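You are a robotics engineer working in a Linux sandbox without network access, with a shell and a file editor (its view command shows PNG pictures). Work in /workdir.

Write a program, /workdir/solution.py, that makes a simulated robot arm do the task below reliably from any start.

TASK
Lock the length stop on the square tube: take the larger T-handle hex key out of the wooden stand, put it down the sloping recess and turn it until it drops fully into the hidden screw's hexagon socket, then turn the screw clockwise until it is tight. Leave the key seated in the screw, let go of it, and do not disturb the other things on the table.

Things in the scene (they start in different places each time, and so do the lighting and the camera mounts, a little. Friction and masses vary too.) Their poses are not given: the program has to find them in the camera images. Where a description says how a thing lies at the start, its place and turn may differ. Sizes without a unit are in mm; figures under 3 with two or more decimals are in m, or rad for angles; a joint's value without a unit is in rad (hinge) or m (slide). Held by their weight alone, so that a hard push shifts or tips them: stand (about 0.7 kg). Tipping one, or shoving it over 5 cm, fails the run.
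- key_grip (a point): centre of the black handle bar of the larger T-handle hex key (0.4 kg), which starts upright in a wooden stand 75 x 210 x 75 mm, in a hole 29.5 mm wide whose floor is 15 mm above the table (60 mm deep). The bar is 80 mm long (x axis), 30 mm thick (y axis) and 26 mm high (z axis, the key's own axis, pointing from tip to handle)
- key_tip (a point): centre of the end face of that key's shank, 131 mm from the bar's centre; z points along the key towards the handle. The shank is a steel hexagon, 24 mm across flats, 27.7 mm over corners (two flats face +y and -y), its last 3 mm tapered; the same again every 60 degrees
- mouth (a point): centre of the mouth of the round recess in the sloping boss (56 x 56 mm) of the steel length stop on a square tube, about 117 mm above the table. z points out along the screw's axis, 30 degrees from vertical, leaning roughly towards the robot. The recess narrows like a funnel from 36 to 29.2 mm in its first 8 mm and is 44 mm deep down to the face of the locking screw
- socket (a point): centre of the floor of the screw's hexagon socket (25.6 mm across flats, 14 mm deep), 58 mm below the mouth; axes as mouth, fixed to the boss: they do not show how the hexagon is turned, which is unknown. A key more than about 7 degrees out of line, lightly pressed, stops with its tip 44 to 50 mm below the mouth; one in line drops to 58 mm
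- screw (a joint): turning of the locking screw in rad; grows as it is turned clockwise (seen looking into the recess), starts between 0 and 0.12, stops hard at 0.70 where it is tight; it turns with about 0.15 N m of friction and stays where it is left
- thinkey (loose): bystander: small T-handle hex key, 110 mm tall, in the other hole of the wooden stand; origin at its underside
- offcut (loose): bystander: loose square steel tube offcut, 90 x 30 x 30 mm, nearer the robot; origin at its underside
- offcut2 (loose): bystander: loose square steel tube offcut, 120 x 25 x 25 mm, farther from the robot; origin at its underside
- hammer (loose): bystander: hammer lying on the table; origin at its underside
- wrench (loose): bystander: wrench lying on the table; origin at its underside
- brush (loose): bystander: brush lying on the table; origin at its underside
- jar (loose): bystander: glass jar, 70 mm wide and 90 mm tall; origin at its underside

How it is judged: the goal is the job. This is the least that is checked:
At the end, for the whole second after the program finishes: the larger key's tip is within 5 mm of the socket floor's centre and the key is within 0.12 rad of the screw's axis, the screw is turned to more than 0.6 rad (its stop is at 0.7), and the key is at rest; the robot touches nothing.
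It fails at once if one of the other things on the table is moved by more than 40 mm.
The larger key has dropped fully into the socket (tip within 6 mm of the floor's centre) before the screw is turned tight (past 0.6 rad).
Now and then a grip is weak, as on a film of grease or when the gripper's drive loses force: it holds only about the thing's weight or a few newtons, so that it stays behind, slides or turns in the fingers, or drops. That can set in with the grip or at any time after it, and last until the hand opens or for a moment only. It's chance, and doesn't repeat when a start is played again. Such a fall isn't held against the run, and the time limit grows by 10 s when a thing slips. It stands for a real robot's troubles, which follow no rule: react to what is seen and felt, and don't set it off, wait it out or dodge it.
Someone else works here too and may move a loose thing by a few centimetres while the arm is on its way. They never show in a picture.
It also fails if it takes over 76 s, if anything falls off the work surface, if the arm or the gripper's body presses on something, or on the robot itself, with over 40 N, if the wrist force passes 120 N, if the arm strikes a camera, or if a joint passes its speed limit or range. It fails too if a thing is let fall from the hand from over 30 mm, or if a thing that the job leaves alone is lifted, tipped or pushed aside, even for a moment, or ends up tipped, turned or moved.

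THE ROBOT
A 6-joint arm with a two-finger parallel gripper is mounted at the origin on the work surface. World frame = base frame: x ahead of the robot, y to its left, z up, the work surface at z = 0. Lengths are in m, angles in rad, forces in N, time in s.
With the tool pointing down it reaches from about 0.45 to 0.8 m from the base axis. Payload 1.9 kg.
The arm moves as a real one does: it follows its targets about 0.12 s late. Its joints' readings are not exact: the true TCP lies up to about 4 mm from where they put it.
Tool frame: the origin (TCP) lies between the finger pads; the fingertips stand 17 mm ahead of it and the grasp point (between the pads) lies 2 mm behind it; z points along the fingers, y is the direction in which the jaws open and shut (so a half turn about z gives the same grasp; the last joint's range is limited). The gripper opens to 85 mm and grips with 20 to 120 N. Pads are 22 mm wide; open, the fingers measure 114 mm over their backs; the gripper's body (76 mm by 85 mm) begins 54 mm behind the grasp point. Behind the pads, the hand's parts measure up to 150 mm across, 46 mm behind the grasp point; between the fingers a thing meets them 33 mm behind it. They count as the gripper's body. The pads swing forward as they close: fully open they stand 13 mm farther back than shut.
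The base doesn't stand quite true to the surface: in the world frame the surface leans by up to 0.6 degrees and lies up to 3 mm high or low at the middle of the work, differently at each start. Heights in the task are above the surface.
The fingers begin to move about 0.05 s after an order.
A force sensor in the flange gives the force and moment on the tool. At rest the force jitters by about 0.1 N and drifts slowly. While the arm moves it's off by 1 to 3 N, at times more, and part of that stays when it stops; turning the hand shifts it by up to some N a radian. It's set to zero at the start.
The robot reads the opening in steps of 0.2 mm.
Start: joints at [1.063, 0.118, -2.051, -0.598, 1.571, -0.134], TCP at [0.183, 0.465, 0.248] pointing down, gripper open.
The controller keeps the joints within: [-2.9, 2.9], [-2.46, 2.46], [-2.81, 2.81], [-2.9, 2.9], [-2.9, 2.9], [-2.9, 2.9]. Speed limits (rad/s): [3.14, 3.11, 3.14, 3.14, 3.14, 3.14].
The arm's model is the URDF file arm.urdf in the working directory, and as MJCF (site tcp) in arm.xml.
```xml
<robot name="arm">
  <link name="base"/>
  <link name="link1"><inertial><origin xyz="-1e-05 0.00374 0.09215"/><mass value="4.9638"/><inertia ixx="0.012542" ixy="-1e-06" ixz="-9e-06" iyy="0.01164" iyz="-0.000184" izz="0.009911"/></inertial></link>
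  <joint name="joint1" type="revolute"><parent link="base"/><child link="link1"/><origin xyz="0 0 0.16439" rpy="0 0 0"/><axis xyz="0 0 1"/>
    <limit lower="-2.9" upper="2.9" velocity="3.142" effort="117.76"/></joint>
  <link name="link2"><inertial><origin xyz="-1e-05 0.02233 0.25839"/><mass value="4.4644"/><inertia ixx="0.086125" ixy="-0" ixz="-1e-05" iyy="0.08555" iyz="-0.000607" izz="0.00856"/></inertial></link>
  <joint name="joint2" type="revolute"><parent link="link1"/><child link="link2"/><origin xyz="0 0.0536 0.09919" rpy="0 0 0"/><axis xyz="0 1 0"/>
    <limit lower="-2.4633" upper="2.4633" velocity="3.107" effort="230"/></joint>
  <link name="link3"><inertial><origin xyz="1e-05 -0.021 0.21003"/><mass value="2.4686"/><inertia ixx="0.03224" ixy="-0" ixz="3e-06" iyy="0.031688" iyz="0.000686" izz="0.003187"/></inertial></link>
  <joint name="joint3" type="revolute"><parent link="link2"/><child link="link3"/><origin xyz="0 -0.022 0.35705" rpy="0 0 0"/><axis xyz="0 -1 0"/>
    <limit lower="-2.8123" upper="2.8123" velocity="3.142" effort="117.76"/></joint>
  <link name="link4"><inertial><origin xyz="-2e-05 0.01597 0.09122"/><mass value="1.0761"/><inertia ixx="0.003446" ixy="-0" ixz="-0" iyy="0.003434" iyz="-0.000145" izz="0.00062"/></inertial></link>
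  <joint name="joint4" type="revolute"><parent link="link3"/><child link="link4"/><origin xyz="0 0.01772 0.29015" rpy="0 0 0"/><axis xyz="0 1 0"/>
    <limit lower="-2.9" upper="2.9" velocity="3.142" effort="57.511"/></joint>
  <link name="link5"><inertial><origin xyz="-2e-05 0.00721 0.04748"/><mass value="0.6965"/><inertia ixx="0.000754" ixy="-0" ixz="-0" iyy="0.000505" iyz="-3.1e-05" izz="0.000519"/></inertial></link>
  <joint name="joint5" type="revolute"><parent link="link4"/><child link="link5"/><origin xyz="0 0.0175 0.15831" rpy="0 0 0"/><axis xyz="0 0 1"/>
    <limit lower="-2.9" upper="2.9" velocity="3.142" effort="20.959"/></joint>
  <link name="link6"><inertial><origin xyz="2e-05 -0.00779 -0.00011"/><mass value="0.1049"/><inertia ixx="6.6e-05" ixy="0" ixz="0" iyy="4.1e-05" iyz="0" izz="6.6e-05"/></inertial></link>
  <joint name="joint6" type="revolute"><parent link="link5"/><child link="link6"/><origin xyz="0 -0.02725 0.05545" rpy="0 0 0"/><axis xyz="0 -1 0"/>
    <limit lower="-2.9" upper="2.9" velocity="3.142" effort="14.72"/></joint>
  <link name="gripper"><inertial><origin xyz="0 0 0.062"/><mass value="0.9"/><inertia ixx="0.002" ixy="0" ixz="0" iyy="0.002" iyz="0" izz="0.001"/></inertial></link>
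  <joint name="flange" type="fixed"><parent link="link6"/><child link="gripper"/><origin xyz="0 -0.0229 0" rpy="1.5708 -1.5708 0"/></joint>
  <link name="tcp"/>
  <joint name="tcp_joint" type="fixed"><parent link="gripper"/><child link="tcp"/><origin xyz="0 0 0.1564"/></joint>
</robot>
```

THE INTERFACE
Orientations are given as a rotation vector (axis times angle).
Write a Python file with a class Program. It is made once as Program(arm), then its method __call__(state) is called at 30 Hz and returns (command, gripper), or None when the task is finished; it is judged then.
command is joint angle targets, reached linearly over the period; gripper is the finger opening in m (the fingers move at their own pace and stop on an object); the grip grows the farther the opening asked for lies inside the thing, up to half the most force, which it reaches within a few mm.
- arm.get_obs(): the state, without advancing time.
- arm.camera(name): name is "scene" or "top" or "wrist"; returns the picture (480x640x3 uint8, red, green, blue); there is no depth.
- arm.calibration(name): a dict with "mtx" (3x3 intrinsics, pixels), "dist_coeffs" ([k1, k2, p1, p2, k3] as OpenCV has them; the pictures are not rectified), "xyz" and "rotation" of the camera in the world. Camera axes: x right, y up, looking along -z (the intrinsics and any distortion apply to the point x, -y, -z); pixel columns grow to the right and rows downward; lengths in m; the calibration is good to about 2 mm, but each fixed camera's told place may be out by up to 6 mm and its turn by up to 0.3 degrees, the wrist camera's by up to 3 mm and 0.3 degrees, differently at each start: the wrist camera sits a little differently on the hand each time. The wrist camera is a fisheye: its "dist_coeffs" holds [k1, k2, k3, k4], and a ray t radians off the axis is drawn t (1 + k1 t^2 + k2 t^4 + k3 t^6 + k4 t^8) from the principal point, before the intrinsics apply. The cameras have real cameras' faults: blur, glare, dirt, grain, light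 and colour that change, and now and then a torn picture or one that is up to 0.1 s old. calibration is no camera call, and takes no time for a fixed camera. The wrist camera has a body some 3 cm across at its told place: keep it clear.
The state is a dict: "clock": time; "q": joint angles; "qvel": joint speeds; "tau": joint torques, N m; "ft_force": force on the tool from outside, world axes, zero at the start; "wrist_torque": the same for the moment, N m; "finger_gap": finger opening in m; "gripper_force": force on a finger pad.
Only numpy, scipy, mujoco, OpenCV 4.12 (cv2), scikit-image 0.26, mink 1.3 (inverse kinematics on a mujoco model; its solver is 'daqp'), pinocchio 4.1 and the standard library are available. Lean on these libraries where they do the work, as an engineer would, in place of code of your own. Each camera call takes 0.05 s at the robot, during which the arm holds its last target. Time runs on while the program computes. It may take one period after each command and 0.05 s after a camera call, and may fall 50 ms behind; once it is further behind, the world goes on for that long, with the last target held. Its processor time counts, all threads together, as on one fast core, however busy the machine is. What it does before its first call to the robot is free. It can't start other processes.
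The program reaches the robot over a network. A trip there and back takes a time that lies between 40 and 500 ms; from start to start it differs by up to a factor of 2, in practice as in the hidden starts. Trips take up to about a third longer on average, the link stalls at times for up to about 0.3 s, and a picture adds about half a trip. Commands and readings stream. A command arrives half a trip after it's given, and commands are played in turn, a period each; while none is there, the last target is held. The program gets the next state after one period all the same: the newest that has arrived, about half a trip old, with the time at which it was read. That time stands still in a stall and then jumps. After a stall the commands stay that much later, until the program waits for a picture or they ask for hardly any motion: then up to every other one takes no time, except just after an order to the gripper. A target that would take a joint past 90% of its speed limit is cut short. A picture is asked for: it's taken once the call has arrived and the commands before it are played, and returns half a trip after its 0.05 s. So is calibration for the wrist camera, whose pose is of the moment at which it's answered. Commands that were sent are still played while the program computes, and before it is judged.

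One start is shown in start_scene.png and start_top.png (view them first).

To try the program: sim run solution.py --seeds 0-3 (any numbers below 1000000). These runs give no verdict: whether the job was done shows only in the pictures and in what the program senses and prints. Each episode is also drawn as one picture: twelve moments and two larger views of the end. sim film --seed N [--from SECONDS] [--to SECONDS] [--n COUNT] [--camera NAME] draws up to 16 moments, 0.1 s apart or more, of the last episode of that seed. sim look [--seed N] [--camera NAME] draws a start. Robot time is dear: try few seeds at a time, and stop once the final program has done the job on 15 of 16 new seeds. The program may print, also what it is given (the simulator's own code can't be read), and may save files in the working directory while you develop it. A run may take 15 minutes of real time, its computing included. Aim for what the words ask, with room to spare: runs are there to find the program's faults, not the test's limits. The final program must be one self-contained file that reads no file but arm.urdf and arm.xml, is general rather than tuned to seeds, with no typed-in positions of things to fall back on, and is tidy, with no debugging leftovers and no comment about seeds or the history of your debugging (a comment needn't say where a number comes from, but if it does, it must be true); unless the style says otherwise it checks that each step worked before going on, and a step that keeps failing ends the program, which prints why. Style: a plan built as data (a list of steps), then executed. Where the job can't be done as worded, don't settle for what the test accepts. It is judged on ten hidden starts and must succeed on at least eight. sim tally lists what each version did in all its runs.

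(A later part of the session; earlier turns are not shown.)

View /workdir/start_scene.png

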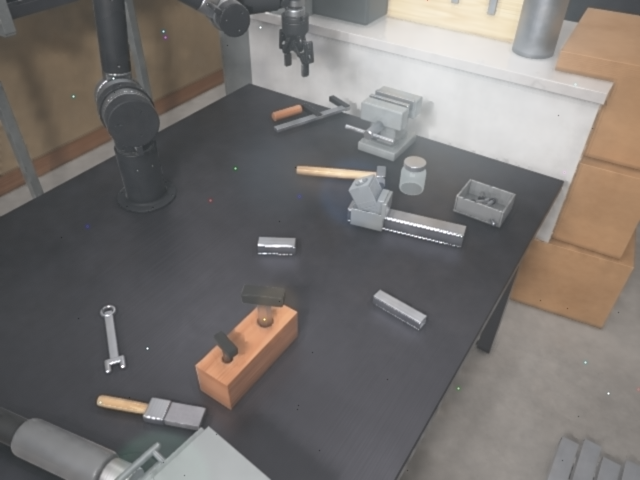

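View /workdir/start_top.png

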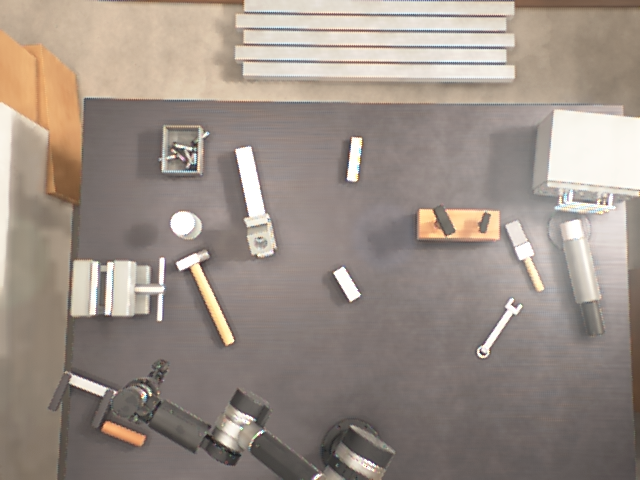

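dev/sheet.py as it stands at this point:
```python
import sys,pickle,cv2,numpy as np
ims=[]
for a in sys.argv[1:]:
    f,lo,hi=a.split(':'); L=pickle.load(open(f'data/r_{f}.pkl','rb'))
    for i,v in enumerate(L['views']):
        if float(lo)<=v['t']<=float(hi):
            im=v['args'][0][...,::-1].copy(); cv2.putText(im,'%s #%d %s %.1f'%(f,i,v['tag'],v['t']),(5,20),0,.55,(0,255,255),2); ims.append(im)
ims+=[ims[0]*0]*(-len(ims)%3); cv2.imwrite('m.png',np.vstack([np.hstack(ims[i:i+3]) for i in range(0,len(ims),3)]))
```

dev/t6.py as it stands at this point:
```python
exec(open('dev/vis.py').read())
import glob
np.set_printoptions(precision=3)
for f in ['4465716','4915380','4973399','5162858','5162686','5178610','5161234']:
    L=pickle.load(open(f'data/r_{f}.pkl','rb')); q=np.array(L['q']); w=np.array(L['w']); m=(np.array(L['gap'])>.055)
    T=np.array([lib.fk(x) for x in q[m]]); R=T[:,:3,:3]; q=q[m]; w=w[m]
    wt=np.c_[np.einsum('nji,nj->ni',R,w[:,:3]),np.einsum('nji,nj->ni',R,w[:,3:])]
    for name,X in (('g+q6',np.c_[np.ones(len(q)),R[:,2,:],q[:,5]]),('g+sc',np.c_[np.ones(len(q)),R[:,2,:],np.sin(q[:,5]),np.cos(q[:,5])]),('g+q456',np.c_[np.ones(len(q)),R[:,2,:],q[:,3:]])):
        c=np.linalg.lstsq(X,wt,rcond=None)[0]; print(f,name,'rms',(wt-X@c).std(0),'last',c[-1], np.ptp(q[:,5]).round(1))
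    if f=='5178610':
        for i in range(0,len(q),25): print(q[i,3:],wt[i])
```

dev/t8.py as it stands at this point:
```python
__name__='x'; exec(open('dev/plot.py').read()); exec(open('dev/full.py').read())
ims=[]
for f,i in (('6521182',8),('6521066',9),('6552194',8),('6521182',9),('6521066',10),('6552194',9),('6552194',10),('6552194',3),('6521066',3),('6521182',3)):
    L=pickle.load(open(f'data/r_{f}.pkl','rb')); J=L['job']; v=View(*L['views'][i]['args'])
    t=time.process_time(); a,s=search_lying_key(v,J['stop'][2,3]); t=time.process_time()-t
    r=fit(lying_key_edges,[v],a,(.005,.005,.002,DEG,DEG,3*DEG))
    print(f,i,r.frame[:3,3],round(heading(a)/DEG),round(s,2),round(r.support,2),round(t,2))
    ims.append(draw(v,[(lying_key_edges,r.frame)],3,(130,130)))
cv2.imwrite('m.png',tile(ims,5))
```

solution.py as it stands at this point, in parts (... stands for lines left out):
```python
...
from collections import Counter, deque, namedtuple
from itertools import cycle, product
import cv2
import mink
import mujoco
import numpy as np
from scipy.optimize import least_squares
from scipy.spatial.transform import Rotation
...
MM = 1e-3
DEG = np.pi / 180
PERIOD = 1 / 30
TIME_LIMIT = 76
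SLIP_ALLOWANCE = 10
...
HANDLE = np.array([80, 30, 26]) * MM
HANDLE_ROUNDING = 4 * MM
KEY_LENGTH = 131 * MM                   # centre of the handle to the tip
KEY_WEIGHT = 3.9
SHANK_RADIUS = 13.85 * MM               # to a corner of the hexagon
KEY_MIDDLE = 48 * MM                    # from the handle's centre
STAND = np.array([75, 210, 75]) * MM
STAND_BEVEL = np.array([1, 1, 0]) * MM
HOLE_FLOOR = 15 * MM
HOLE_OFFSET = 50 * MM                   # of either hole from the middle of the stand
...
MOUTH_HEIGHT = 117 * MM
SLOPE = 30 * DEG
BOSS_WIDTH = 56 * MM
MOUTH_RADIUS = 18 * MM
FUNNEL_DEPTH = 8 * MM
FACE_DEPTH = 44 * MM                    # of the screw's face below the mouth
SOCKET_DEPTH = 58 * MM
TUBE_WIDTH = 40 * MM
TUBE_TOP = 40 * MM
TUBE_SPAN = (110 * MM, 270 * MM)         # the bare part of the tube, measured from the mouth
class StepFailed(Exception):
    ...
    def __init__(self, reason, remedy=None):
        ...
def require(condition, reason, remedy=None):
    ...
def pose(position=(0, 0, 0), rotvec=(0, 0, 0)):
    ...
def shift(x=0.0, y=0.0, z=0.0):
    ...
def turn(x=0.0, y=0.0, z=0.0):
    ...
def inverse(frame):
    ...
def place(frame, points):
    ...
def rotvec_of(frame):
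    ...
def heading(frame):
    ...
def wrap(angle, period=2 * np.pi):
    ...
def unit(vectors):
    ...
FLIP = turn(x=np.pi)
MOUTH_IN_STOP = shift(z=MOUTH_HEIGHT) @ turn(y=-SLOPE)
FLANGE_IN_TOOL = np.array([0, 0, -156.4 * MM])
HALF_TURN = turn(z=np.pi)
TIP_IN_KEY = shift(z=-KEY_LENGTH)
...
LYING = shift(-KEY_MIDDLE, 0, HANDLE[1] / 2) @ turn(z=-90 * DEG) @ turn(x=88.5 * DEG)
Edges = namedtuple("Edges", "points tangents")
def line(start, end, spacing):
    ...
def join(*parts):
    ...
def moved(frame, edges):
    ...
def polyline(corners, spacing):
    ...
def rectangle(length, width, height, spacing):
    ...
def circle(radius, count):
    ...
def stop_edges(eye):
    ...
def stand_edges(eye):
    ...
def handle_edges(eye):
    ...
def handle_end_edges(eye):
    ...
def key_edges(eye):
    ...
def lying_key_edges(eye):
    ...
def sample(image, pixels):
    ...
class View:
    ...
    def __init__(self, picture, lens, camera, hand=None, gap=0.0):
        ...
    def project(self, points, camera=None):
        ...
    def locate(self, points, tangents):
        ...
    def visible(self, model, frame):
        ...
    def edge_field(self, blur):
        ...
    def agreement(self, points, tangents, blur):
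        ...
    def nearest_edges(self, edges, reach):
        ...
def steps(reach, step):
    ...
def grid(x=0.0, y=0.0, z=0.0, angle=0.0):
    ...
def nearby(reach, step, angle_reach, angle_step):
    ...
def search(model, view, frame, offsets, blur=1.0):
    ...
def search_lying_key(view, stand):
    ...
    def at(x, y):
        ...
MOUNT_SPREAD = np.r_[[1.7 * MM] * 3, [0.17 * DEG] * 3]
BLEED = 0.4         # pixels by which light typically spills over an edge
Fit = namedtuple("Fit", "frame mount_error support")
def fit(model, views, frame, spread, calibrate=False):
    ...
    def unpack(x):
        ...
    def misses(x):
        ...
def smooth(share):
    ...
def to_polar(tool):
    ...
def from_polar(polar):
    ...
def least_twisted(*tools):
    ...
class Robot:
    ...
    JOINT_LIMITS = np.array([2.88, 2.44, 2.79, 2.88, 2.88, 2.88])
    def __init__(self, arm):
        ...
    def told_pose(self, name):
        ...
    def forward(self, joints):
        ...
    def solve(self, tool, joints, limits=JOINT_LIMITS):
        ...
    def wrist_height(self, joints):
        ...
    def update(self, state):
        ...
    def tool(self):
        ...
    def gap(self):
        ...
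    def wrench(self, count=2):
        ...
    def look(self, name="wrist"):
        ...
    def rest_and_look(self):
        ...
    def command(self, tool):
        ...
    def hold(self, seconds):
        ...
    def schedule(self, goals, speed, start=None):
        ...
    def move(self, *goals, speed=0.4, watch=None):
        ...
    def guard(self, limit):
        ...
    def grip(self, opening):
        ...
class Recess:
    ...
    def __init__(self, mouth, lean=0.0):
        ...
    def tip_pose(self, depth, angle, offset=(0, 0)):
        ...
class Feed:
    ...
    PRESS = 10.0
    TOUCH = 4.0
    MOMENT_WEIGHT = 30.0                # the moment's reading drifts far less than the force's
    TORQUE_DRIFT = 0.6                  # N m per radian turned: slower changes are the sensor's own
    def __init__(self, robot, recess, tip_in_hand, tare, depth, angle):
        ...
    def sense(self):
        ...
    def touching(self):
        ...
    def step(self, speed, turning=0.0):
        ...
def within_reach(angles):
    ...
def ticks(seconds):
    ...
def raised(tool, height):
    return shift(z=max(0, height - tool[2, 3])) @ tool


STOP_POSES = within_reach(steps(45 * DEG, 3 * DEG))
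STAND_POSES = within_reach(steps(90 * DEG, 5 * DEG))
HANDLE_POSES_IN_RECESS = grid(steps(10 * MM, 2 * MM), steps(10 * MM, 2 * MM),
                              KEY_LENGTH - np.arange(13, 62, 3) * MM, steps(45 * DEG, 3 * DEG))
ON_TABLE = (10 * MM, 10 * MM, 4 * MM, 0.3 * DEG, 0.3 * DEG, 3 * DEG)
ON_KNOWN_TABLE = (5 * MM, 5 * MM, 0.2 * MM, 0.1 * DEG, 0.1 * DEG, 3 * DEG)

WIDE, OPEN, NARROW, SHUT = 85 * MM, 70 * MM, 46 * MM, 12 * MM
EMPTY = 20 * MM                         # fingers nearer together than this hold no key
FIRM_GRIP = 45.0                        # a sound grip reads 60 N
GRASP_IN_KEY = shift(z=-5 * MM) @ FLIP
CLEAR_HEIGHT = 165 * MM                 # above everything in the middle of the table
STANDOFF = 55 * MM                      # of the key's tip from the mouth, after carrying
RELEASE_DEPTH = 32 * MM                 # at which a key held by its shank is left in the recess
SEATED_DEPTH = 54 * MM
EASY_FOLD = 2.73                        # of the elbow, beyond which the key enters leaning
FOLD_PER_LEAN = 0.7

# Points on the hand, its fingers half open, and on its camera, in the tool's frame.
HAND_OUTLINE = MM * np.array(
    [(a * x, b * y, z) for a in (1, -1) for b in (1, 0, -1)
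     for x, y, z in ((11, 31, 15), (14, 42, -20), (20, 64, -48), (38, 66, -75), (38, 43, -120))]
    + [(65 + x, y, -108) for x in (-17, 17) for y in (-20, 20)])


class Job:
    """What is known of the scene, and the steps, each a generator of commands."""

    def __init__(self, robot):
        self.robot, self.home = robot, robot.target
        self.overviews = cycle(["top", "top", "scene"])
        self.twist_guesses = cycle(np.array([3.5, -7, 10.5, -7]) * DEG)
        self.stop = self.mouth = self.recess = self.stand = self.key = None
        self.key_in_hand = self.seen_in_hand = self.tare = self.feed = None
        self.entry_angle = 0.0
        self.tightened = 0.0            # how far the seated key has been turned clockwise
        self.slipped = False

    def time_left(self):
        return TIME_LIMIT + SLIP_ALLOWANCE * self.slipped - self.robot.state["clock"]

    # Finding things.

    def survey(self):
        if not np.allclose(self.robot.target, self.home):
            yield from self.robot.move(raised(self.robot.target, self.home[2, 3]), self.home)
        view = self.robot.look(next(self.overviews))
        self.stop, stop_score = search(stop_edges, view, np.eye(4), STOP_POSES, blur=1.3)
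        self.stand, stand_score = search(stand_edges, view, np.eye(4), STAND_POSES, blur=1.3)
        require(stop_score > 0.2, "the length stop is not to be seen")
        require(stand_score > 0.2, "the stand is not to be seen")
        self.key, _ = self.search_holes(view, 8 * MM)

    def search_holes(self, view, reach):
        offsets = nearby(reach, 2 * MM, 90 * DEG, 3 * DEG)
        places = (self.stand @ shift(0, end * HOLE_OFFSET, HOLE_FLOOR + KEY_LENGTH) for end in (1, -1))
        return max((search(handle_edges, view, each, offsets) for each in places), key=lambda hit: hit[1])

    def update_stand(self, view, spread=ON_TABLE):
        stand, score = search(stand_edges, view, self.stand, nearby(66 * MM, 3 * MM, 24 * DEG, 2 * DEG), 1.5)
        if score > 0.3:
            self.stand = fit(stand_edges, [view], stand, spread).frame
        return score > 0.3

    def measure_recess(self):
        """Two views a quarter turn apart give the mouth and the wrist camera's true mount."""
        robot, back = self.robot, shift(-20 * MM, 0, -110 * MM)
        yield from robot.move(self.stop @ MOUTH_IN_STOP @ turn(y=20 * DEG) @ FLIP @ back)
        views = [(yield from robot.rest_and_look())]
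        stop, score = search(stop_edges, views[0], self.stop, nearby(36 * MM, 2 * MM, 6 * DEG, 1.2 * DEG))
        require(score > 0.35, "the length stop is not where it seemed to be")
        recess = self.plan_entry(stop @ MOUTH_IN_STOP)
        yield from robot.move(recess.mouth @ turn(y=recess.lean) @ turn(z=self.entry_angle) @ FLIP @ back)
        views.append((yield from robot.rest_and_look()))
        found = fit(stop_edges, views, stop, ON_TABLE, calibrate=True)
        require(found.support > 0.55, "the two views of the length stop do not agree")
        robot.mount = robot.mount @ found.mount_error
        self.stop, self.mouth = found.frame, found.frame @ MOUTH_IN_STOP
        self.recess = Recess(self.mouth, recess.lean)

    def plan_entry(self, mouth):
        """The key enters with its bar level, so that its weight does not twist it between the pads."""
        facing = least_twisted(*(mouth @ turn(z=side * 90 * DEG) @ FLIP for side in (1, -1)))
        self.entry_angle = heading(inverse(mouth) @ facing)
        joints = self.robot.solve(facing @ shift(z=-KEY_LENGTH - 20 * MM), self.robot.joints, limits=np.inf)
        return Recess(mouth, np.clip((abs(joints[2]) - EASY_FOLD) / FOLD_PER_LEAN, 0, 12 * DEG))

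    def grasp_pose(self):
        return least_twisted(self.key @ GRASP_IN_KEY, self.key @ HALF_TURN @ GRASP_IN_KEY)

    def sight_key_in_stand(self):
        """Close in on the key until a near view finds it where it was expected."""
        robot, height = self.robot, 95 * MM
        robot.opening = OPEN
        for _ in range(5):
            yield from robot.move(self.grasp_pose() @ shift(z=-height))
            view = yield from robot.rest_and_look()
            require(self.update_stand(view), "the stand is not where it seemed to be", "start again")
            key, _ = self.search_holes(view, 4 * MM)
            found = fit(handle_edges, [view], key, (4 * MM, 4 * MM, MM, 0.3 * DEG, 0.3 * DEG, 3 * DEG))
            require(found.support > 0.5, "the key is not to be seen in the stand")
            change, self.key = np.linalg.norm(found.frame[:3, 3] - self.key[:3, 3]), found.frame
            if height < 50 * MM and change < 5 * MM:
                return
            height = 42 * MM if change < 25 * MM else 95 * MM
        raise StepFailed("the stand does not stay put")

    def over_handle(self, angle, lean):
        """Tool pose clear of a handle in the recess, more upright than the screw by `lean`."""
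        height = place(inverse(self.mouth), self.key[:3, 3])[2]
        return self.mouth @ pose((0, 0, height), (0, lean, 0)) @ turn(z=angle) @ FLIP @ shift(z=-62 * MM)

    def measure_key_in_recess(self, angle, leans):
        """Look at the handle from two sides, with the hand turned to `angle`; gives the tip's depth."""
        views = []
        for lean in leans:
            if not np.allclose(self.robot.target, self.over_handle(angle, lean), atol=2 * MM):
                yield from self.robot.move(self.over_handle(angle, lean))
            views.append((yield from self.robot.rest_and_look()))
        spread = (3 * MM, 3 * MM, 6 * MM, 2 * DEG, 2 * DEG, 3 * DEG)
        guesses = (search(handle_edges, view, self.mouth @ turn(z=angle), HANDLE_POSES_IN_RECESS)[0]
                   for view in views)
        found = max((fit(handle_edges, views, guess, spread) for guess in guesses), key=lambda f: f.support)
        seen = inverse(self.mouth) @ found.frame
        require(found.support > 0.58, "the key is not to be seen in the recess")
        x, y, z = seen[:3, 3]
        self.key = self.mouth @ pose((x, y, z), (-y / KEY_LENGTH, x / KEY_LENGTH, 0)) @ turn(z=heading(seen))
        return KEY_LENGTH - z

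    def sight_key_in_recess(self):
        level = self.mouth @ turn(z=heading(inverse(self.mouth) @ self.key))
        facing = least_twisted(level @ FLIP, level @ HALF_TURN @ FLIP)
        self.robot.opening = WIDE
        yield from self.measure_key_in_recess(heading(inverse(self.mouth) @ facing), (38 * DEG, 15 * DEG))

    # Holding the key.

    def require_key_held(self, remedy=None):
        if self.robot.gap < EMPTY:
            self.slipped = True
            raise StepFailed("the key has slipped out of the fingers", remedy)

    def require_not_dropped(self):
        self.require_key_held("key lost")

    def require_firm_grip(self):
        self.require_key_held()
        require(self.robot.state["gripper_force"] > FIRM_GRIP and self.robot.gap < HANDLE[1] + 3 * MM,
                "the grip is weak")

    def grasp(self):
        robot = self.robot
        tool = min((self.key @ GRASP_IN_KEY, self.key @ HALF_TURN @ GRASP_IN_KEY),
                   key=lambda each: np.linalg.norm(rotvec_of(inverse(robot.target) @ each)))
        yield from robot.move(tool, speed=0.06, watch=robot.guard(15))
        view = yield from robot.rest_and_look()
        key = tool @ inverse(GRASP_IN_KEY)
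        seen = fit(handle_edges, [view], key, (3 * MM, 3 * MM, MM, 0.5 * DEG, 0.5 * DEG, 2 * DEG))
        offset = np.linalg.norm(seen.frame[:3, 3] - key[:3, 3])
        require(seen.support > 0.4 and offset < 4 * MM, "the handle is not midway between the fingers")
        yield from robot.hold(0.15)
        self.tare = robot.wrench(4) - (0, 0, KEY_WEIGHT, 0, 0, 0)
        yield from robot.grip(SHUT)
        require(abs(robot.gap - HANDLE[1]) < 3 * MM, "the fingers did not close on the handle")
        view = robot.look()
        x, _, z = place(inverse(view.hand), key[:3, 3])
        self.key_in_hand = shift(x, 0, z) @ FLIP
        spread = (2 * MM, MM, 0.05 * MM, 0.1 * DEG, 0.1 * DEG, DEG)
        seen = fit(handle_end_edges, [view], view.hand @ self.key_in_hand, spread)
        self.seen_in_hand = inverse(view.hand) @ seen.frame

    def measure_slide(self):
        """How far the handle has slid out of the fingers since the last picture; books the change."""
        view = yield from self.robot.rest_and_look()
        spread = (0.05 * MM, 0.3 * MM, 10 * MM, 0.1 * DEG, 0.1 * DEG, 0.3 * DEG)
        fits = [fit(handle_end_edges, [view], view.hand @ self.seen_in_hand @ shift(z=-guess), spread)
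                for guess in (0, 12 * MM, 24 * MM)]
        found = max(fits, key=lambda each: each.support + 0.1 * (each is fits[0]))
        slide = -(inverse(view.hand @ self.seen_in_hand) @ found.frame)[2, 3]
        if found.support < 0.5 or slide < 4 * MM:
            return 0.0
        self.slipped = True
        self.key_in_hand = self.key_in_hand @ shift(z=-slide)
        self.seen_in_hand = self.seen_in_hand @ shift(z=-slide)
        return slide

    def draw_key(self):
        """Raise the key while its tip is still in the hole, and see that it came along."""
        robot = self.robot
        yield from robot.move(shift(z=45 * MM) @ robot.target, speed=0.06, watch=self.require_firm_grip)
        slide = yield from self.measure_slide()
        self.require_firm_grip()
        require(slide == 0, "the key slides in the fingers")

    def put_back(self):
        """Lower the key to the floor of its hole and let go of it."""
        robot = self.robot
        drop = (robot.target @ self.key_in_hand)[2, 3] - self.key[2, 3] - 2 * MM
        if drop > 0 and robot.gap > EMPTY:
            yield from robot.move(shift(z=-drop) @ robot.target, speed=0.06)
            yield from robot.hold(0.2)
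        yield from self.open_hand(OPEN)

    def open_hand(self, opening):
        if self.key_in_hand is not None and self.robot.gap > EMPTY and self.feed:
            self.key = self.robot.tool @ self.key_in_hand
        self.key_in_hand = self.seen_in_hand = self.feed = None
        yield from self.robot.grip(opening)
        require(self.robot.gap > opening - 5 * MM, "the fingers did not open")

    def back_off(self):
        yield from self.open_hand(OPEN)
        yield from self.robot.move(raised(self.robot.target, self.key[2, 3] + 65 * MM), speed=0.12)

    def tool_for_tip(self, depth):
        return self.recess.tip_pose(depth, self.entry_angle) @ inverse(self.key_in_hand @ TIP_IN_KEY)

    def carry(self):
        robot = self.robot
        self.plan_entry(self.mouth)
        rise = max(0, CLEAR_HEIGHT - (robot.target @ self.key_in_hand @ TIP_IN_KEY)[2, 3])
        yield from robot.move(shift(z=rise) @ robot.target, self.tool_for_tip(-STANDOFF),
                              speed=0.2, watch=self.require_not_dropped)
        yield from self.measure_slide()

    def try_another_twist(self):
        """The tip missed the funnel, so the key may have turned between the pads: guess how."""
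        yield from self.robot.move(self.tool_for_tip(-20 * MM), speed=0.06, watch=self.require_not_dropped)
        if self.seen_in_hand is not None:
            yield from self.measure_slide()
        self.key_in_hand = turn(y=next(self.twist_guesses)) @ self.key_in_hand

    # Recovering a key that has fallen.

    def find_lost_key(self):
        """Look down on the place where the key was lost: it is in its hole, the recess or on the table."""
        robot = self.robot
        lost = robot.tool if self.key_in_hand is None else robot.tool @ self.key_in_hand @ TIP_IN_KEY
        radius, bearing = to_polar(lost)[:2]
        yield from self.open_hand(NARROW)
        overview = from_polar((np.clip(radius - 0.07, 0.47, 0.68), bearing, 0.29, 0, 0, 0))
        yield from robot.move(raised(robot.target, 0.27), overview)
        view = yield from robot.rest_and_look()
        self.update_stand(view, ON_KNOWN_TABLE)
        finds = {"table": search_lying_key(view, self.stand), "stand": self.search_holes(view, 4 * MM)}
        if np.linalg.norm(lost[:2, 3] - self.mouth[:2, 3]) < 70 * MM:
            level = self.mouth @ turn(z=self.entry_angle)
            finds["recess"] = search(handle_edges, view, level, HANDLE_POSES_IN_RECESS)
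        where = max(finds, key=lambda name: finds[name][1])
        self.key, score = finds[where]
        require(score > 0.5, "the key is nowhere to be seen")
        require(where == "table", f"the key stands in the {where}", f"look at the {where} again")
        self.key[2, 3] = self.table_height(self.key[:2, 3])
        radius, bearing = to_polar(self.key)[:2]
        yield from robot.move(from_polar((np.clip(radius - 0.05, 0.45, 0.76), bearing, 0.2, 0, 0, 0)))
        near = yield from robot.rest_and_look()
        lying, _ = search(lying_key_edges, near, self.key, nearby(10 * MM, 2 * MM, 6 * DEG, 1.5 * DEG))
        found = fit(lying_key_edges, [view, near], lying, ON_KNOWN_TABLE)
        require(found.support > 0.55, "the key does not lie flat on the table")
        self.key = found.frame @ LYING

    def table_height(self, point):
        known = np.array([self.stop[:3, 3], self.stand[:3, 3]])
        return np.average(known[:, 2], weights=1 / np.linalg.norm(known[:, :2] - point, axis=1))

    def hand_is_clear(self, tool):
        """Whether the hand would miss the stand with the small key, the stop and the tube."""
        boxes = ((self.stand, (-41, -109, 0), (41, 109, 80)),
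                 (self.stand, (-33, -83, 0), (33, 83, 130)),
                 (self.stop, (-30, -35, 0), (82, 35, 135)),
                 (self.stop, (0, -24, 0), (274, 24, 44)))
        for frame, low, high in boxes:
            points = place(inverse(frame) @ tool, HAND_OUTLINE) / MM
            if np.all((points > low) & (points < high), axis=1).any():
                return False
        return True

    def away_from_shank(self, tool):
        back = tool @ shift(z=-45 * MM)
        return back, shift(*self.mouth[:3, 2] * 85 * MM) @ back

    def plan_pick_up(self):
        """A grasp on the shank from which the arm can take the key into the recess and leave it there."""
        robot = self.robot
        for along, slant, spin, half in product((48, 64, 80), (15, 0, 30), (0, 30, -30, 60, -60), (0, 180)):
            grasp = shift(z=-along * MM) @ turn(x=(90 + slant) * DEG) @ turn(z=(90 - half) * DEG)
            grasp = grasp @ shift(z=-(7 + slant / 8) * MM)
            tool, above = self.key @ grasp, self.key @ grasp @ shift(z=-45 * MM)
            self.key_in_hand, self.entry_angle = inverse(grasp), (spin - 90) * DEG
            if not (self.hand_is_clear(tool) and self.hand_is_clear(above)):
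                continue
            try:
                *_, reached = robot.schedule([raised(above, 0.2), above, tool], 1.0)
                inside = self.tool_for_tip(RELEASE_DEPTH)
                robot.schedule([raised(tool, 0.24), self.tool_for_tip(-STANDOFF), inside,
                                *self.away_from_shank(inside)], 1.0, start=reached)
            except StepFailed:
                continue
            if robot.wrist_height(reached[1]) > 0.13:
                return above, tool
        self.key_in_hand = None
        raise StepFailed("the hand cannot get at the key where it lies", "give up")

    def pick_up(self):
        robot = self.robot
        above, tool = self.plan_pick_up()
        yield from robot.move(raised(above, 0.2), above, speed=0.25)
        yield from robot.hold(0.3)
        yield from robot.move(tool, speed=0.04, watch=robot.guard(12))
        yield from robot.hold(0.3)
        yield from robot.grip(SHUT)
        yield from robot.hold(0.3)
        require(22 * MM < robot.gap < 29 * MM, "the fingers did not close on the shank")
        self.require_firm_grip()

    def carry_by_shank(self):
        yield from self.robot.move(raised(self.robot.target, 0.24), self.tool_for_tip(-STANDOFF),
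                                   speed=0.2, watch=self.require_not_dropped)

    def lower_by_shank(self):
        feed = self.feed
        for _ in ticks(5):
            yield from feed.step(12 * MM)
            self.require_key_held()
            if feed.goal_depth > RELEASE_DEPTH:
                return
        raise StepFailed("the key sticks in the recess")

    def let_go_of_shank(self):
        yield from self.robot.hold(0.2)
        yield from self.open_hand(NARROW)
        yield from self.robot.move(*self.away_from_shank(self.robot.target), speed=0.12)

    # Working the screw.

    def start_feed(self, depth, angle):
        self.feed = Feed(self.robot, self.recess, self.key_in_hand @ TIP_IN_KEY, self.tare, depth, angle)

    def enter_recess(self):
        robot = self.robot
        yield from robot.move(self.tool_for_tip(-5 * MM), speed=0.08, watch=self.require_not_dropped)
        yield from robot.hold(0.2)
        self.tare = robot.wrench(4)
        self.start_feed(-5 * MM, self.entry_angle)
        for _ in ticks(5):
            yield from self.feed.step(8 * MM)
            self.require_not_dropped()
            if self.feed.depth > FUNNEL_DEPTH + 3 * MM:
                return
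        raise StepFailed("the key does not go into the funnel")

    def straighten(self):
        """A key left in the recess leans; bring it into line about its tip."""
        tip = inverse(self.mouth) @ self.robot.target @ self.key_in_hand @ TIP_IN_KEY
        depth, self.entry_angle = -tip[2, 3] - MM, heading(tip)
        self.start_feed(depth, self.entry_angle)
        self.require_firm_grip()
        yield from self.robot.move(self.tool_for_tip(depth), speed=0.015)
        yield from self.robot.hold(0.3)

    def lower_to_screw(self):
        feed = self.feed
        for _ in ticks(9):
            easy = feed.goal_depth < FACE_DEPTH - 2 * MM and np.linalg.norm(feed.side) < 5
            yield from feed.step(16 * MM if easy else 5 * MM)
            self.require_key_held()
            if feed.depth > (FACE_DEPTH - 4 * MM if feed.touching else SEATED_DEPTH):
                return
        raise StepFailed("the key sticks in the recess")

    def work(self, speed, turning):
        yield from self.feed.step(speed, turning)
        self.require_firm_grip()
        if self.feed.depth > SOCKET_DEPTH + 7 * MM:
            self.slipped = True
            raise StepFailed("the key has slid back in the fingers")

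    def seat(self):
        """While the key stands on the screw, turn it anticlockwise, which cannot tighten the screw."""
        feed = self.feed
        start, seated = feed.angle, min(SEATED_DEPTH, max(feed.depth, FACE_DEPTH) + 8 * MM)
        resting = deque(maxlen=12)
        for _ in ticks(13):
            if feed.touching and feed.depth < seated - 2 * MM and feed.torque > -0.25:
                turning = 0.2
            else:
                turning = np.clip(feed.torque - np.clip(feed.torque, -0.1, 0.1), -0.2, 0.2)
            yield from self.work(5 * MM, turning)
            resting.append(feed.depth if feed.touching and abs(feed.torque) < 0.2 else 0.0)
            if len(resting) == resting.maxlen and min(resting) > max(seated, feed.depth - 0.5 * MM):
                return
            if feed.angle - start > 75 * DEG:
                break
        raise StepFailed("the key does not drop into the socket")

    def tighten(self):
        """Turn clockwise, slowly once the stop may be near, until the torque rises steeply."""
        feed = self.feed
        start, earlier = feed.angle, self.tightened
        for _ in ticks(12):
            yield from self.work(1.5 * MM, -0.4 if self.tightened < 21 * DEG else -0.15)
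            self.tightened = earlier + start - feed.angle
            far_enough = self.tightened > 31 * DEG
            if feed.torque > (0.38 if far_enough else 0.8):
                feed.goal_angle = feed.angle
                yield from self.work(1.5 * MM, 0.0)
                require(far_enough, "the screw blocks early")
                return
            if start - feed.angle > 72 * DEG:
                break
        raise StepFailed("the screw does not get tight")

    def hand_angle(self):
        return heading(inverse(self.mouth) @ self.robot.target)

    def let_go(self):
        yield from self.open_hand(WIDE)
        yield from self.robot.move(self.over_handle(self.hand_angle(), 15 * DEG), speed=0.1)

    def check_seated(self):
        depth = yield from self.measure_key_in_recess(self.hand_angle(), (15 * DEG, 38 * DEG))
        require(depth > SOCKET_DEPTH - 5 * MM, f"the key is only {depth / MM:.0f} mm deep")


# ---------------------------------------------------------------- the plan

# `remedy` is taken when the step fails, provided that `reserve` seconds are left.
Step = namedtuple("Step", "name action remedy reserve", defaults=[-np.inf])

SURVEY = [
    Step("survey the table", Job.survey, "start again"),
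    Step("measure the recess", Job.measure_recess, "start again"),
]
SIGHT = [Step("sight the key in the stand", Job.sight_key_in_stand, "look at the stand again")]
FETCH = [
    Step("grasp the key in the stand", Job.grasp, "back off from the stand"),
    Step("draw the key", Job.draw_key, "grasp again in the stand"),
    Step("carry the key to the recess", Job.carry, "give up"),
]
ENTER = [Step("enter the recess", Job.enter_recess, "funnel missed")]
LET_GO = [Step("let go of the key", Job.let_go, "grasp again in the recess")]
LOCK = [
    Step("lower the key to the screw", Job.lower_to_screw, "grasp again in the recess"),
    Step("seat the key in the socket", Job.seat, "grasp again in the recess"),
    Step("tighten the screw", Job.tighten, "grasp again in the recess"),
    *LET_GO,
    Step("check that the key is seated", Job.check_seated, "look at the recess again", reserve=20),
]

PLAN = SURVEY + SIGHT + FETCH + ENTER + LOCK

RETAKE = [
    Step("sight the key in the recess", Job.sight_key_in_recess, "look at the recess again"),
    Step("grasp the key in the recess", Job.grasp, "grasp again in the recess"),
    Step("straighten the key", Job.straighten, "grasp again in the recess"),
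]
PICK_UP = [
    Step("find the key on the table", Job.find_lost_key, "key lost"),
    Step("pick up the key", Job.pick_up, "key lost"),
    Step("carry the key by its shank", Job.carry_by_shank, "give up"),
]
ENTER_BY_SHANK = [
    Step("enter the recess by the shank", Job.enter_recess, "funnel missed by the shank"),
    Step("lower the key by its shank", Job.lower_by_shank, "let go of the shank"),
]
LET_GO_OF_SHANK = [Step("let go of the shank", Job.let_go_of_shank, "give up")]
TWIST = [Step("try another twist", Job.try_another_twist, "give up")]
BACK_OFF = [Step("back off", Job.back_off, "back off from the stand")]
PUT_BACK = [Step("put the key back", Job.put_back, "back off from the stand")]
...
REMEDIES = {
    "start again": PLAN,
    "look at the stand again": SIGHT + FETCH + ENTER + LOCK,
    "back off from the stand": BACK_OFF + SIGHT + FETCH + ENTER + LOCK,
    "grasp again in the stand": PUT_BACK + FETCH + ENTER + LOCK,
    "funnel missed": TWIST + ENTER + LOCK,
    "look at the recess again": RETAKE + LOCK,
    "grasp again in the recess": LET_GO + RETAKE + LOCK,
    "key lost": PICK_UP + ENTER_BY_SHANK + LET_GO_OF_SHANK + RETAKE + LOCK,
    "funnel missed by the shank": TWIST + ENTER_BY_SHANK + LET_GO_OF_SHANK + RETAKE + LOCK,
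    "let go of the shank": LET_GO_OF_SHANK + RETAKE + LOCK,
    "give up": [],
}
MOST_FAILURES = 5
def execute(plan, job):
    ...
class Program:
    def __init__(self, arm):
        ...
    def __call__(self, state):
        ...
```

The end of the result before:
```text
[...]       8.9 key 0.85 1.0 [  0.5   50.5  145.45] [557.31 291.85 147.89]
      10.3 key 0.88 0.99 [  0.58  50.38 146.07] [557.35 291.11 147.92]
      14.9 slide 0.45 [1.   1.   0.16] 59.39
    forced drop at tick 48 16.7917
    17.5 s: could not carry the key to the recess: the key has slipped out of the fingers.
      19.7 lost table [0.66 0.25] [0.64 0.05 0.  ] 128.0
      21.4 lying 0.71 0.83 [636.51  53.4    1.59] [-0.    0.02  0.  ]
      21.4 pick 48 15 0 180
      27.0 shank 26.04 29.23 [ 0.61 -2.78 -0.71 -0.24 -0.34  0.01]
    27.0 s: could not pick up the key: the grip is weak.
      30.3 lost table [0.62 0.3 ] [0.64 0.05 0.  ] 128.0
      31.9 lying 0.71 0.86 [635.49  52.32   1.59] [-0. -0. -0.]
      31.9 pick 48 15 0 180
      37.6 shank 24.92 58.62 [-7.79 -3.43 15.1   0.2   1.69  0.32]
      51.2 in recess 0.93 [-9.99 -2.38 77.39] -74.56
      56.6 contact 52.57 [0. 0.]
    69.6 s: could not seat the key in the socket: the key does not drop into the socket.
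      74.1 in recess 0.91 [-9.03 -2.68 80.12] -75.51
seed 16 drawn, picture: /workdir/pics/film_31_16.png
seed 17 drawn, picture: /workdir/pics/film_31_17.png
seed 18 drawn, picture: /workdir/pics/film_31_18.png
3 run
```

```bash
cd /workdir; python dev/sheet.py 6884414:18:27; sim film --seed 18 --from 43 --to 60 --n 8 --camera scene; ls -t pics | head -1
```

View /workdir/m.png

View /workdir/pics/film_31_17.png

View /workdir/pics/film_31_18.png

```text
picture: /workdir/pics/part_3_18.png
part_3_18.png
```

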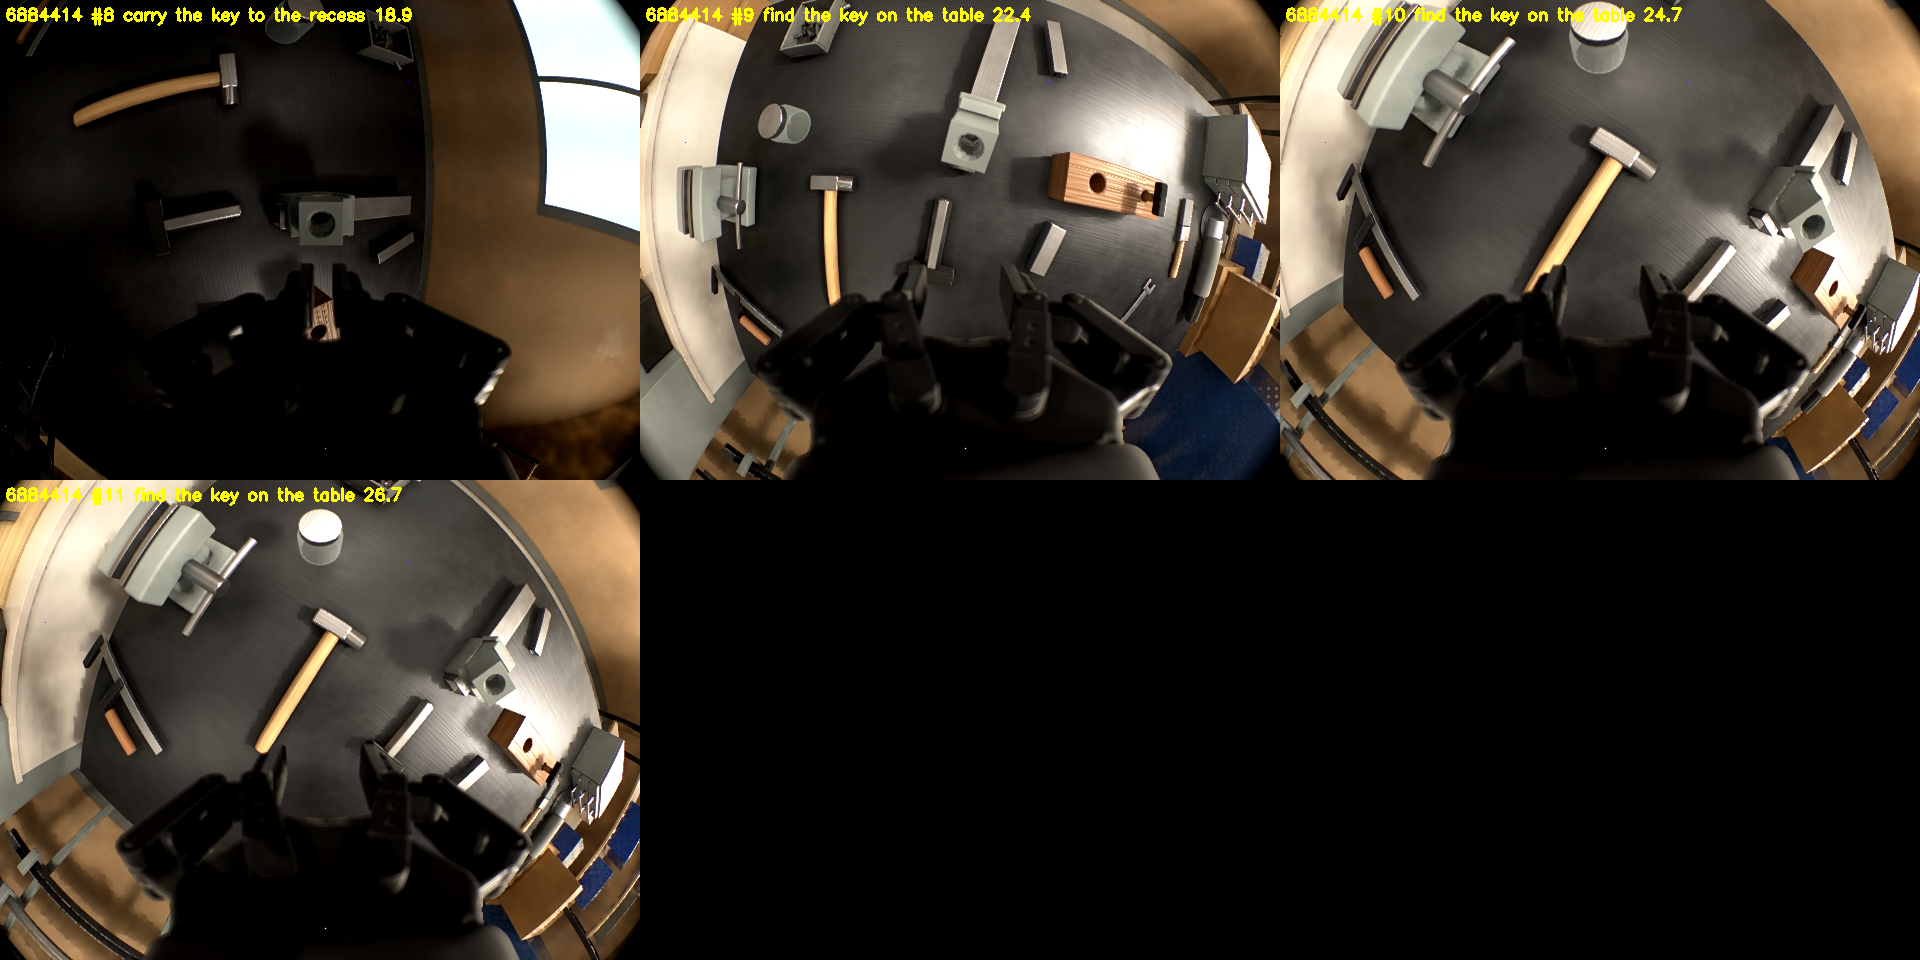

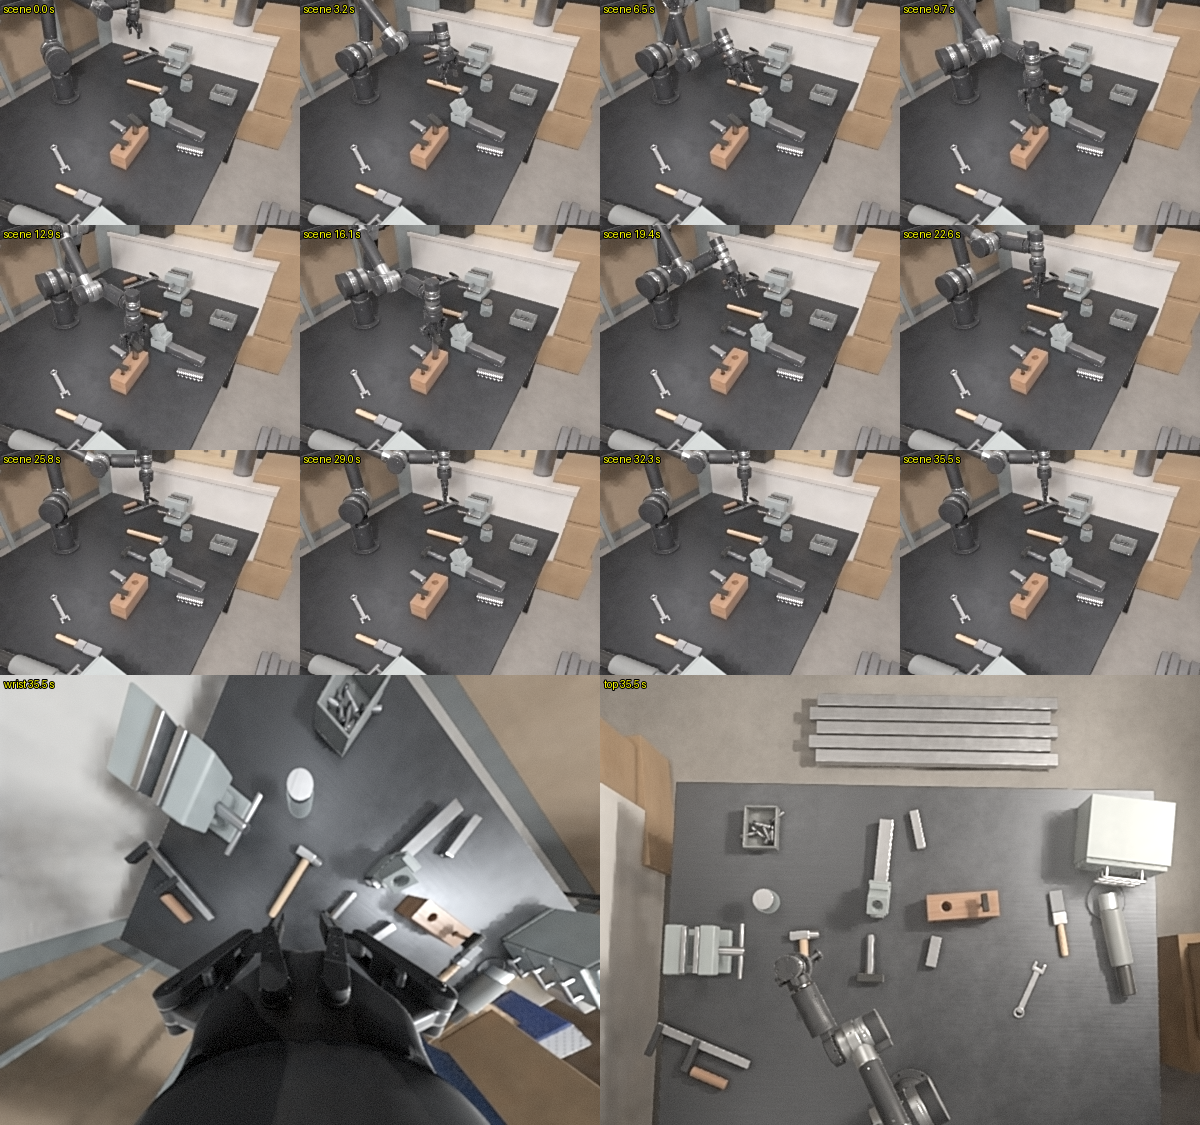

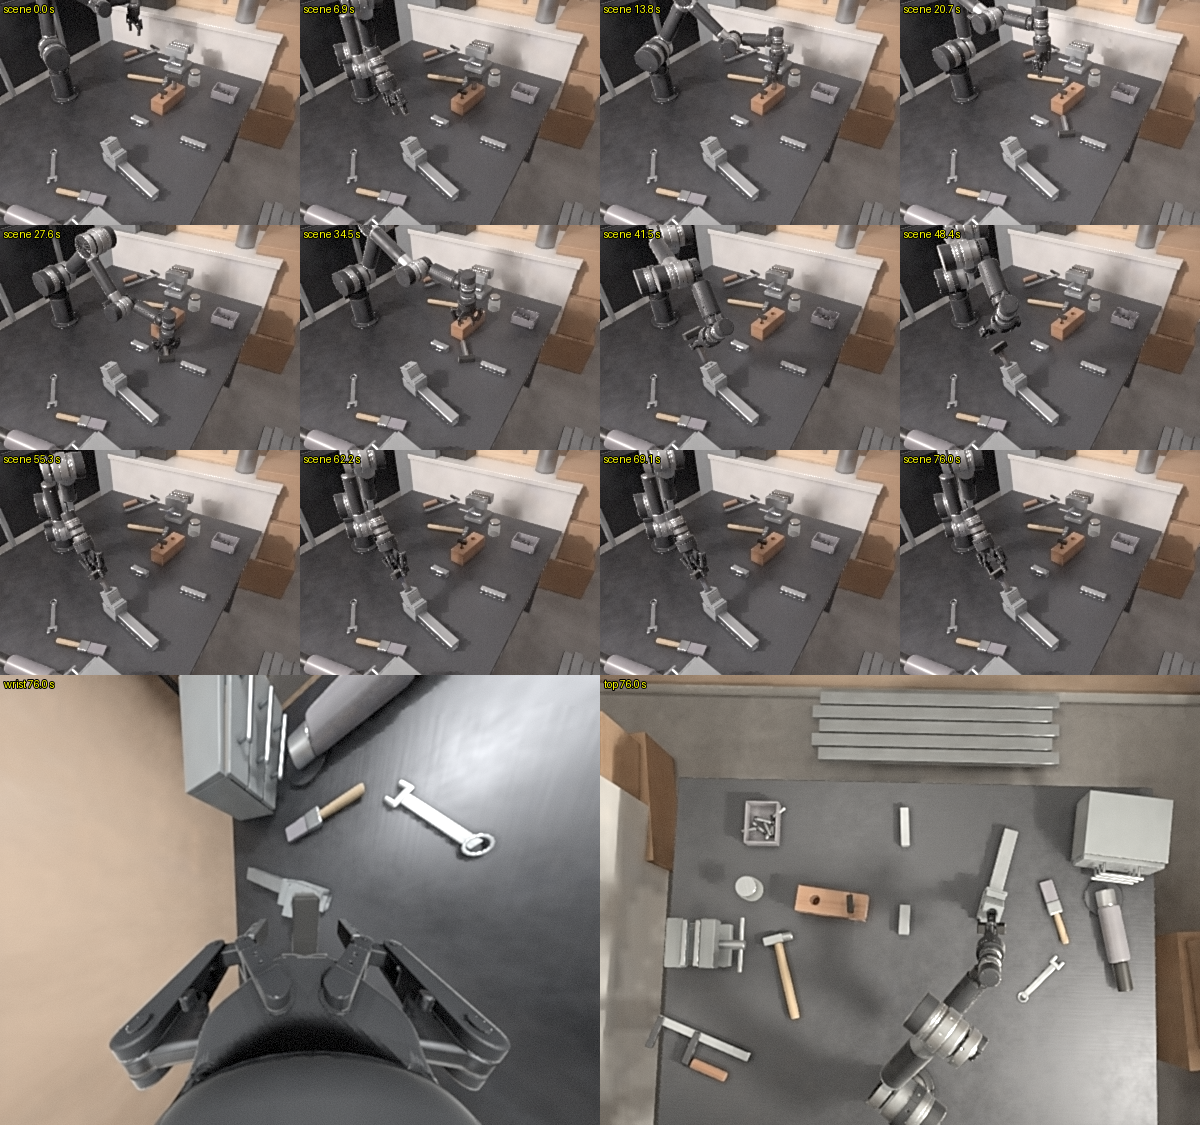

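```bash
cd /workdir; cat > dev/t9.py <<'E'
exec(open('dev/vis.py').read()); exec(open('dev/full.py').read())
import glob,os
np.set_printoptions(precision=1)
for f in sorted(glob.glob('data/r_*.pkl'),key=os.path.getmtime):
    L=pickle.load(open(f,'rb')); J=L['job']
    for tag in ('check that the key is seated','sight the key in the recess'):
        V=[View(*v['args']) for v in L['views'] if v['tag']==tag][:2]
        if len(V)<2 or '6552194' in f: continue
        Mo=J['mouth']; ang=heading(inverse(Mo)@V[0].hand); sp=(3*MM,3*MM,6*MM,2*DEG,2*DEG,3*DEG)
        G=[search(handle_edges,v,Mo@turn(z=ang),HANDLE_POSES_IN_RECESS)[0] for v in V]
        j=max((fit(handle_edges,V,g,sp) for g in G),key=lambda r:r.support)
        S=[fit(handle_edges,[v],j.frame,sp) for v in V]
        p=lambda r:(inverse(Mo)@r.frame)[:3,3]*1e3
        print(f[7:14],tag[:5],'joint',p(j),round(j.support,2),'single',p(S[0]),round(S[0].support,2),p(S[1]),round(S[1].support,2))
E
python dev/t9.py
```

```text
4915380 check joint [-4.1  2.  70.3] 0.86 single [-4.5  1.5 73.4] 0.92 [-4.   1.9 70.5] 0.93
4973399 sight joint [-7.9 -2.3 84.2] 0.91 single [-7.5 -2.2 84.3] 0.99 [-10.   -2.   82.4] 0.86
5161234 check joint [-3.3  0.4 71.9] 0.92 single [-3.4  0.3 71.7] 0.97 [-2.7  0.9 72.5] 0.95
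5162686 check joint [-3.1  1.7 72.5] 0.89 single [-2.6  2.9 74.4] 0.93 [-4.3  1.4 70.5] 0.89
5162858 check joint [-2.8  1.1 74.5] 0.97 single [-2.7  0.8 73.9] 1.0 [-4.2  0.3 71.7] 1.0
5178610 check joint [-3.  -0.1 70.8] 0.91 single [-2.9  0.3 71.5] 1.0 [-2.2  0.  72.4] 0.82
6170528 check joint [-3.3  1.2 71.9] 0.9 single [-3.4  0.9 72.1] 0.99 [-4.   0.9 70.6] 0.93
6170826 check joint [-3.7  1.6 72.5] 0.96 single [-4.   1.4 71.6] 1.0 [-3.1  1.3 73. ] 0.99
6174239 check joint [-2.9  0.6 74.1] 0.86 single [-2.8 -0.2 72.2] 0.91 [-3.6  0.3 72.8] 0.89
6175157 check joint [-3.3  2.9 70.2] 0.79 single [-1.4  4.7 68.5] 0.62 [-2.7  0.5 73. ] 0.81
6222630 check joint [-2.6  1.2 69.9] 0.76 single [-2.6  1.8 69.5] 0.76 [-2.7  0.7 71. ] 0.97
6495557 check joint [-4.4  2.3 70.7] 0.93 single [-4.4  2.2 70.7] 0.97 [-4.2  2.2 71. ] 0.93
6803552 check joint [-3.8  1.2 70.4] 0.77 single [-3.9  2.2 68.4] 0.65 [-4.7  1.7 69.3] 0.95
6803552 sight joint [-6.7  1.3 69.1] 0.93 single [-5.5  1.3 70.6] 0.96 [-5.9  0.4 70.2] 0.95
6921916 check joint [-2.3  0.7 72.5] 0.95 single [-2.3  0.6 72.5] 0.96 [-1.5  0.2 73.5] 0.95
6921916 sight joint [-6.7 -0.4 82.8] 0.95 single [-5.5 -1.5 83.9] 0.95 [-6.5 -0.5 83.5] 0.97
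```

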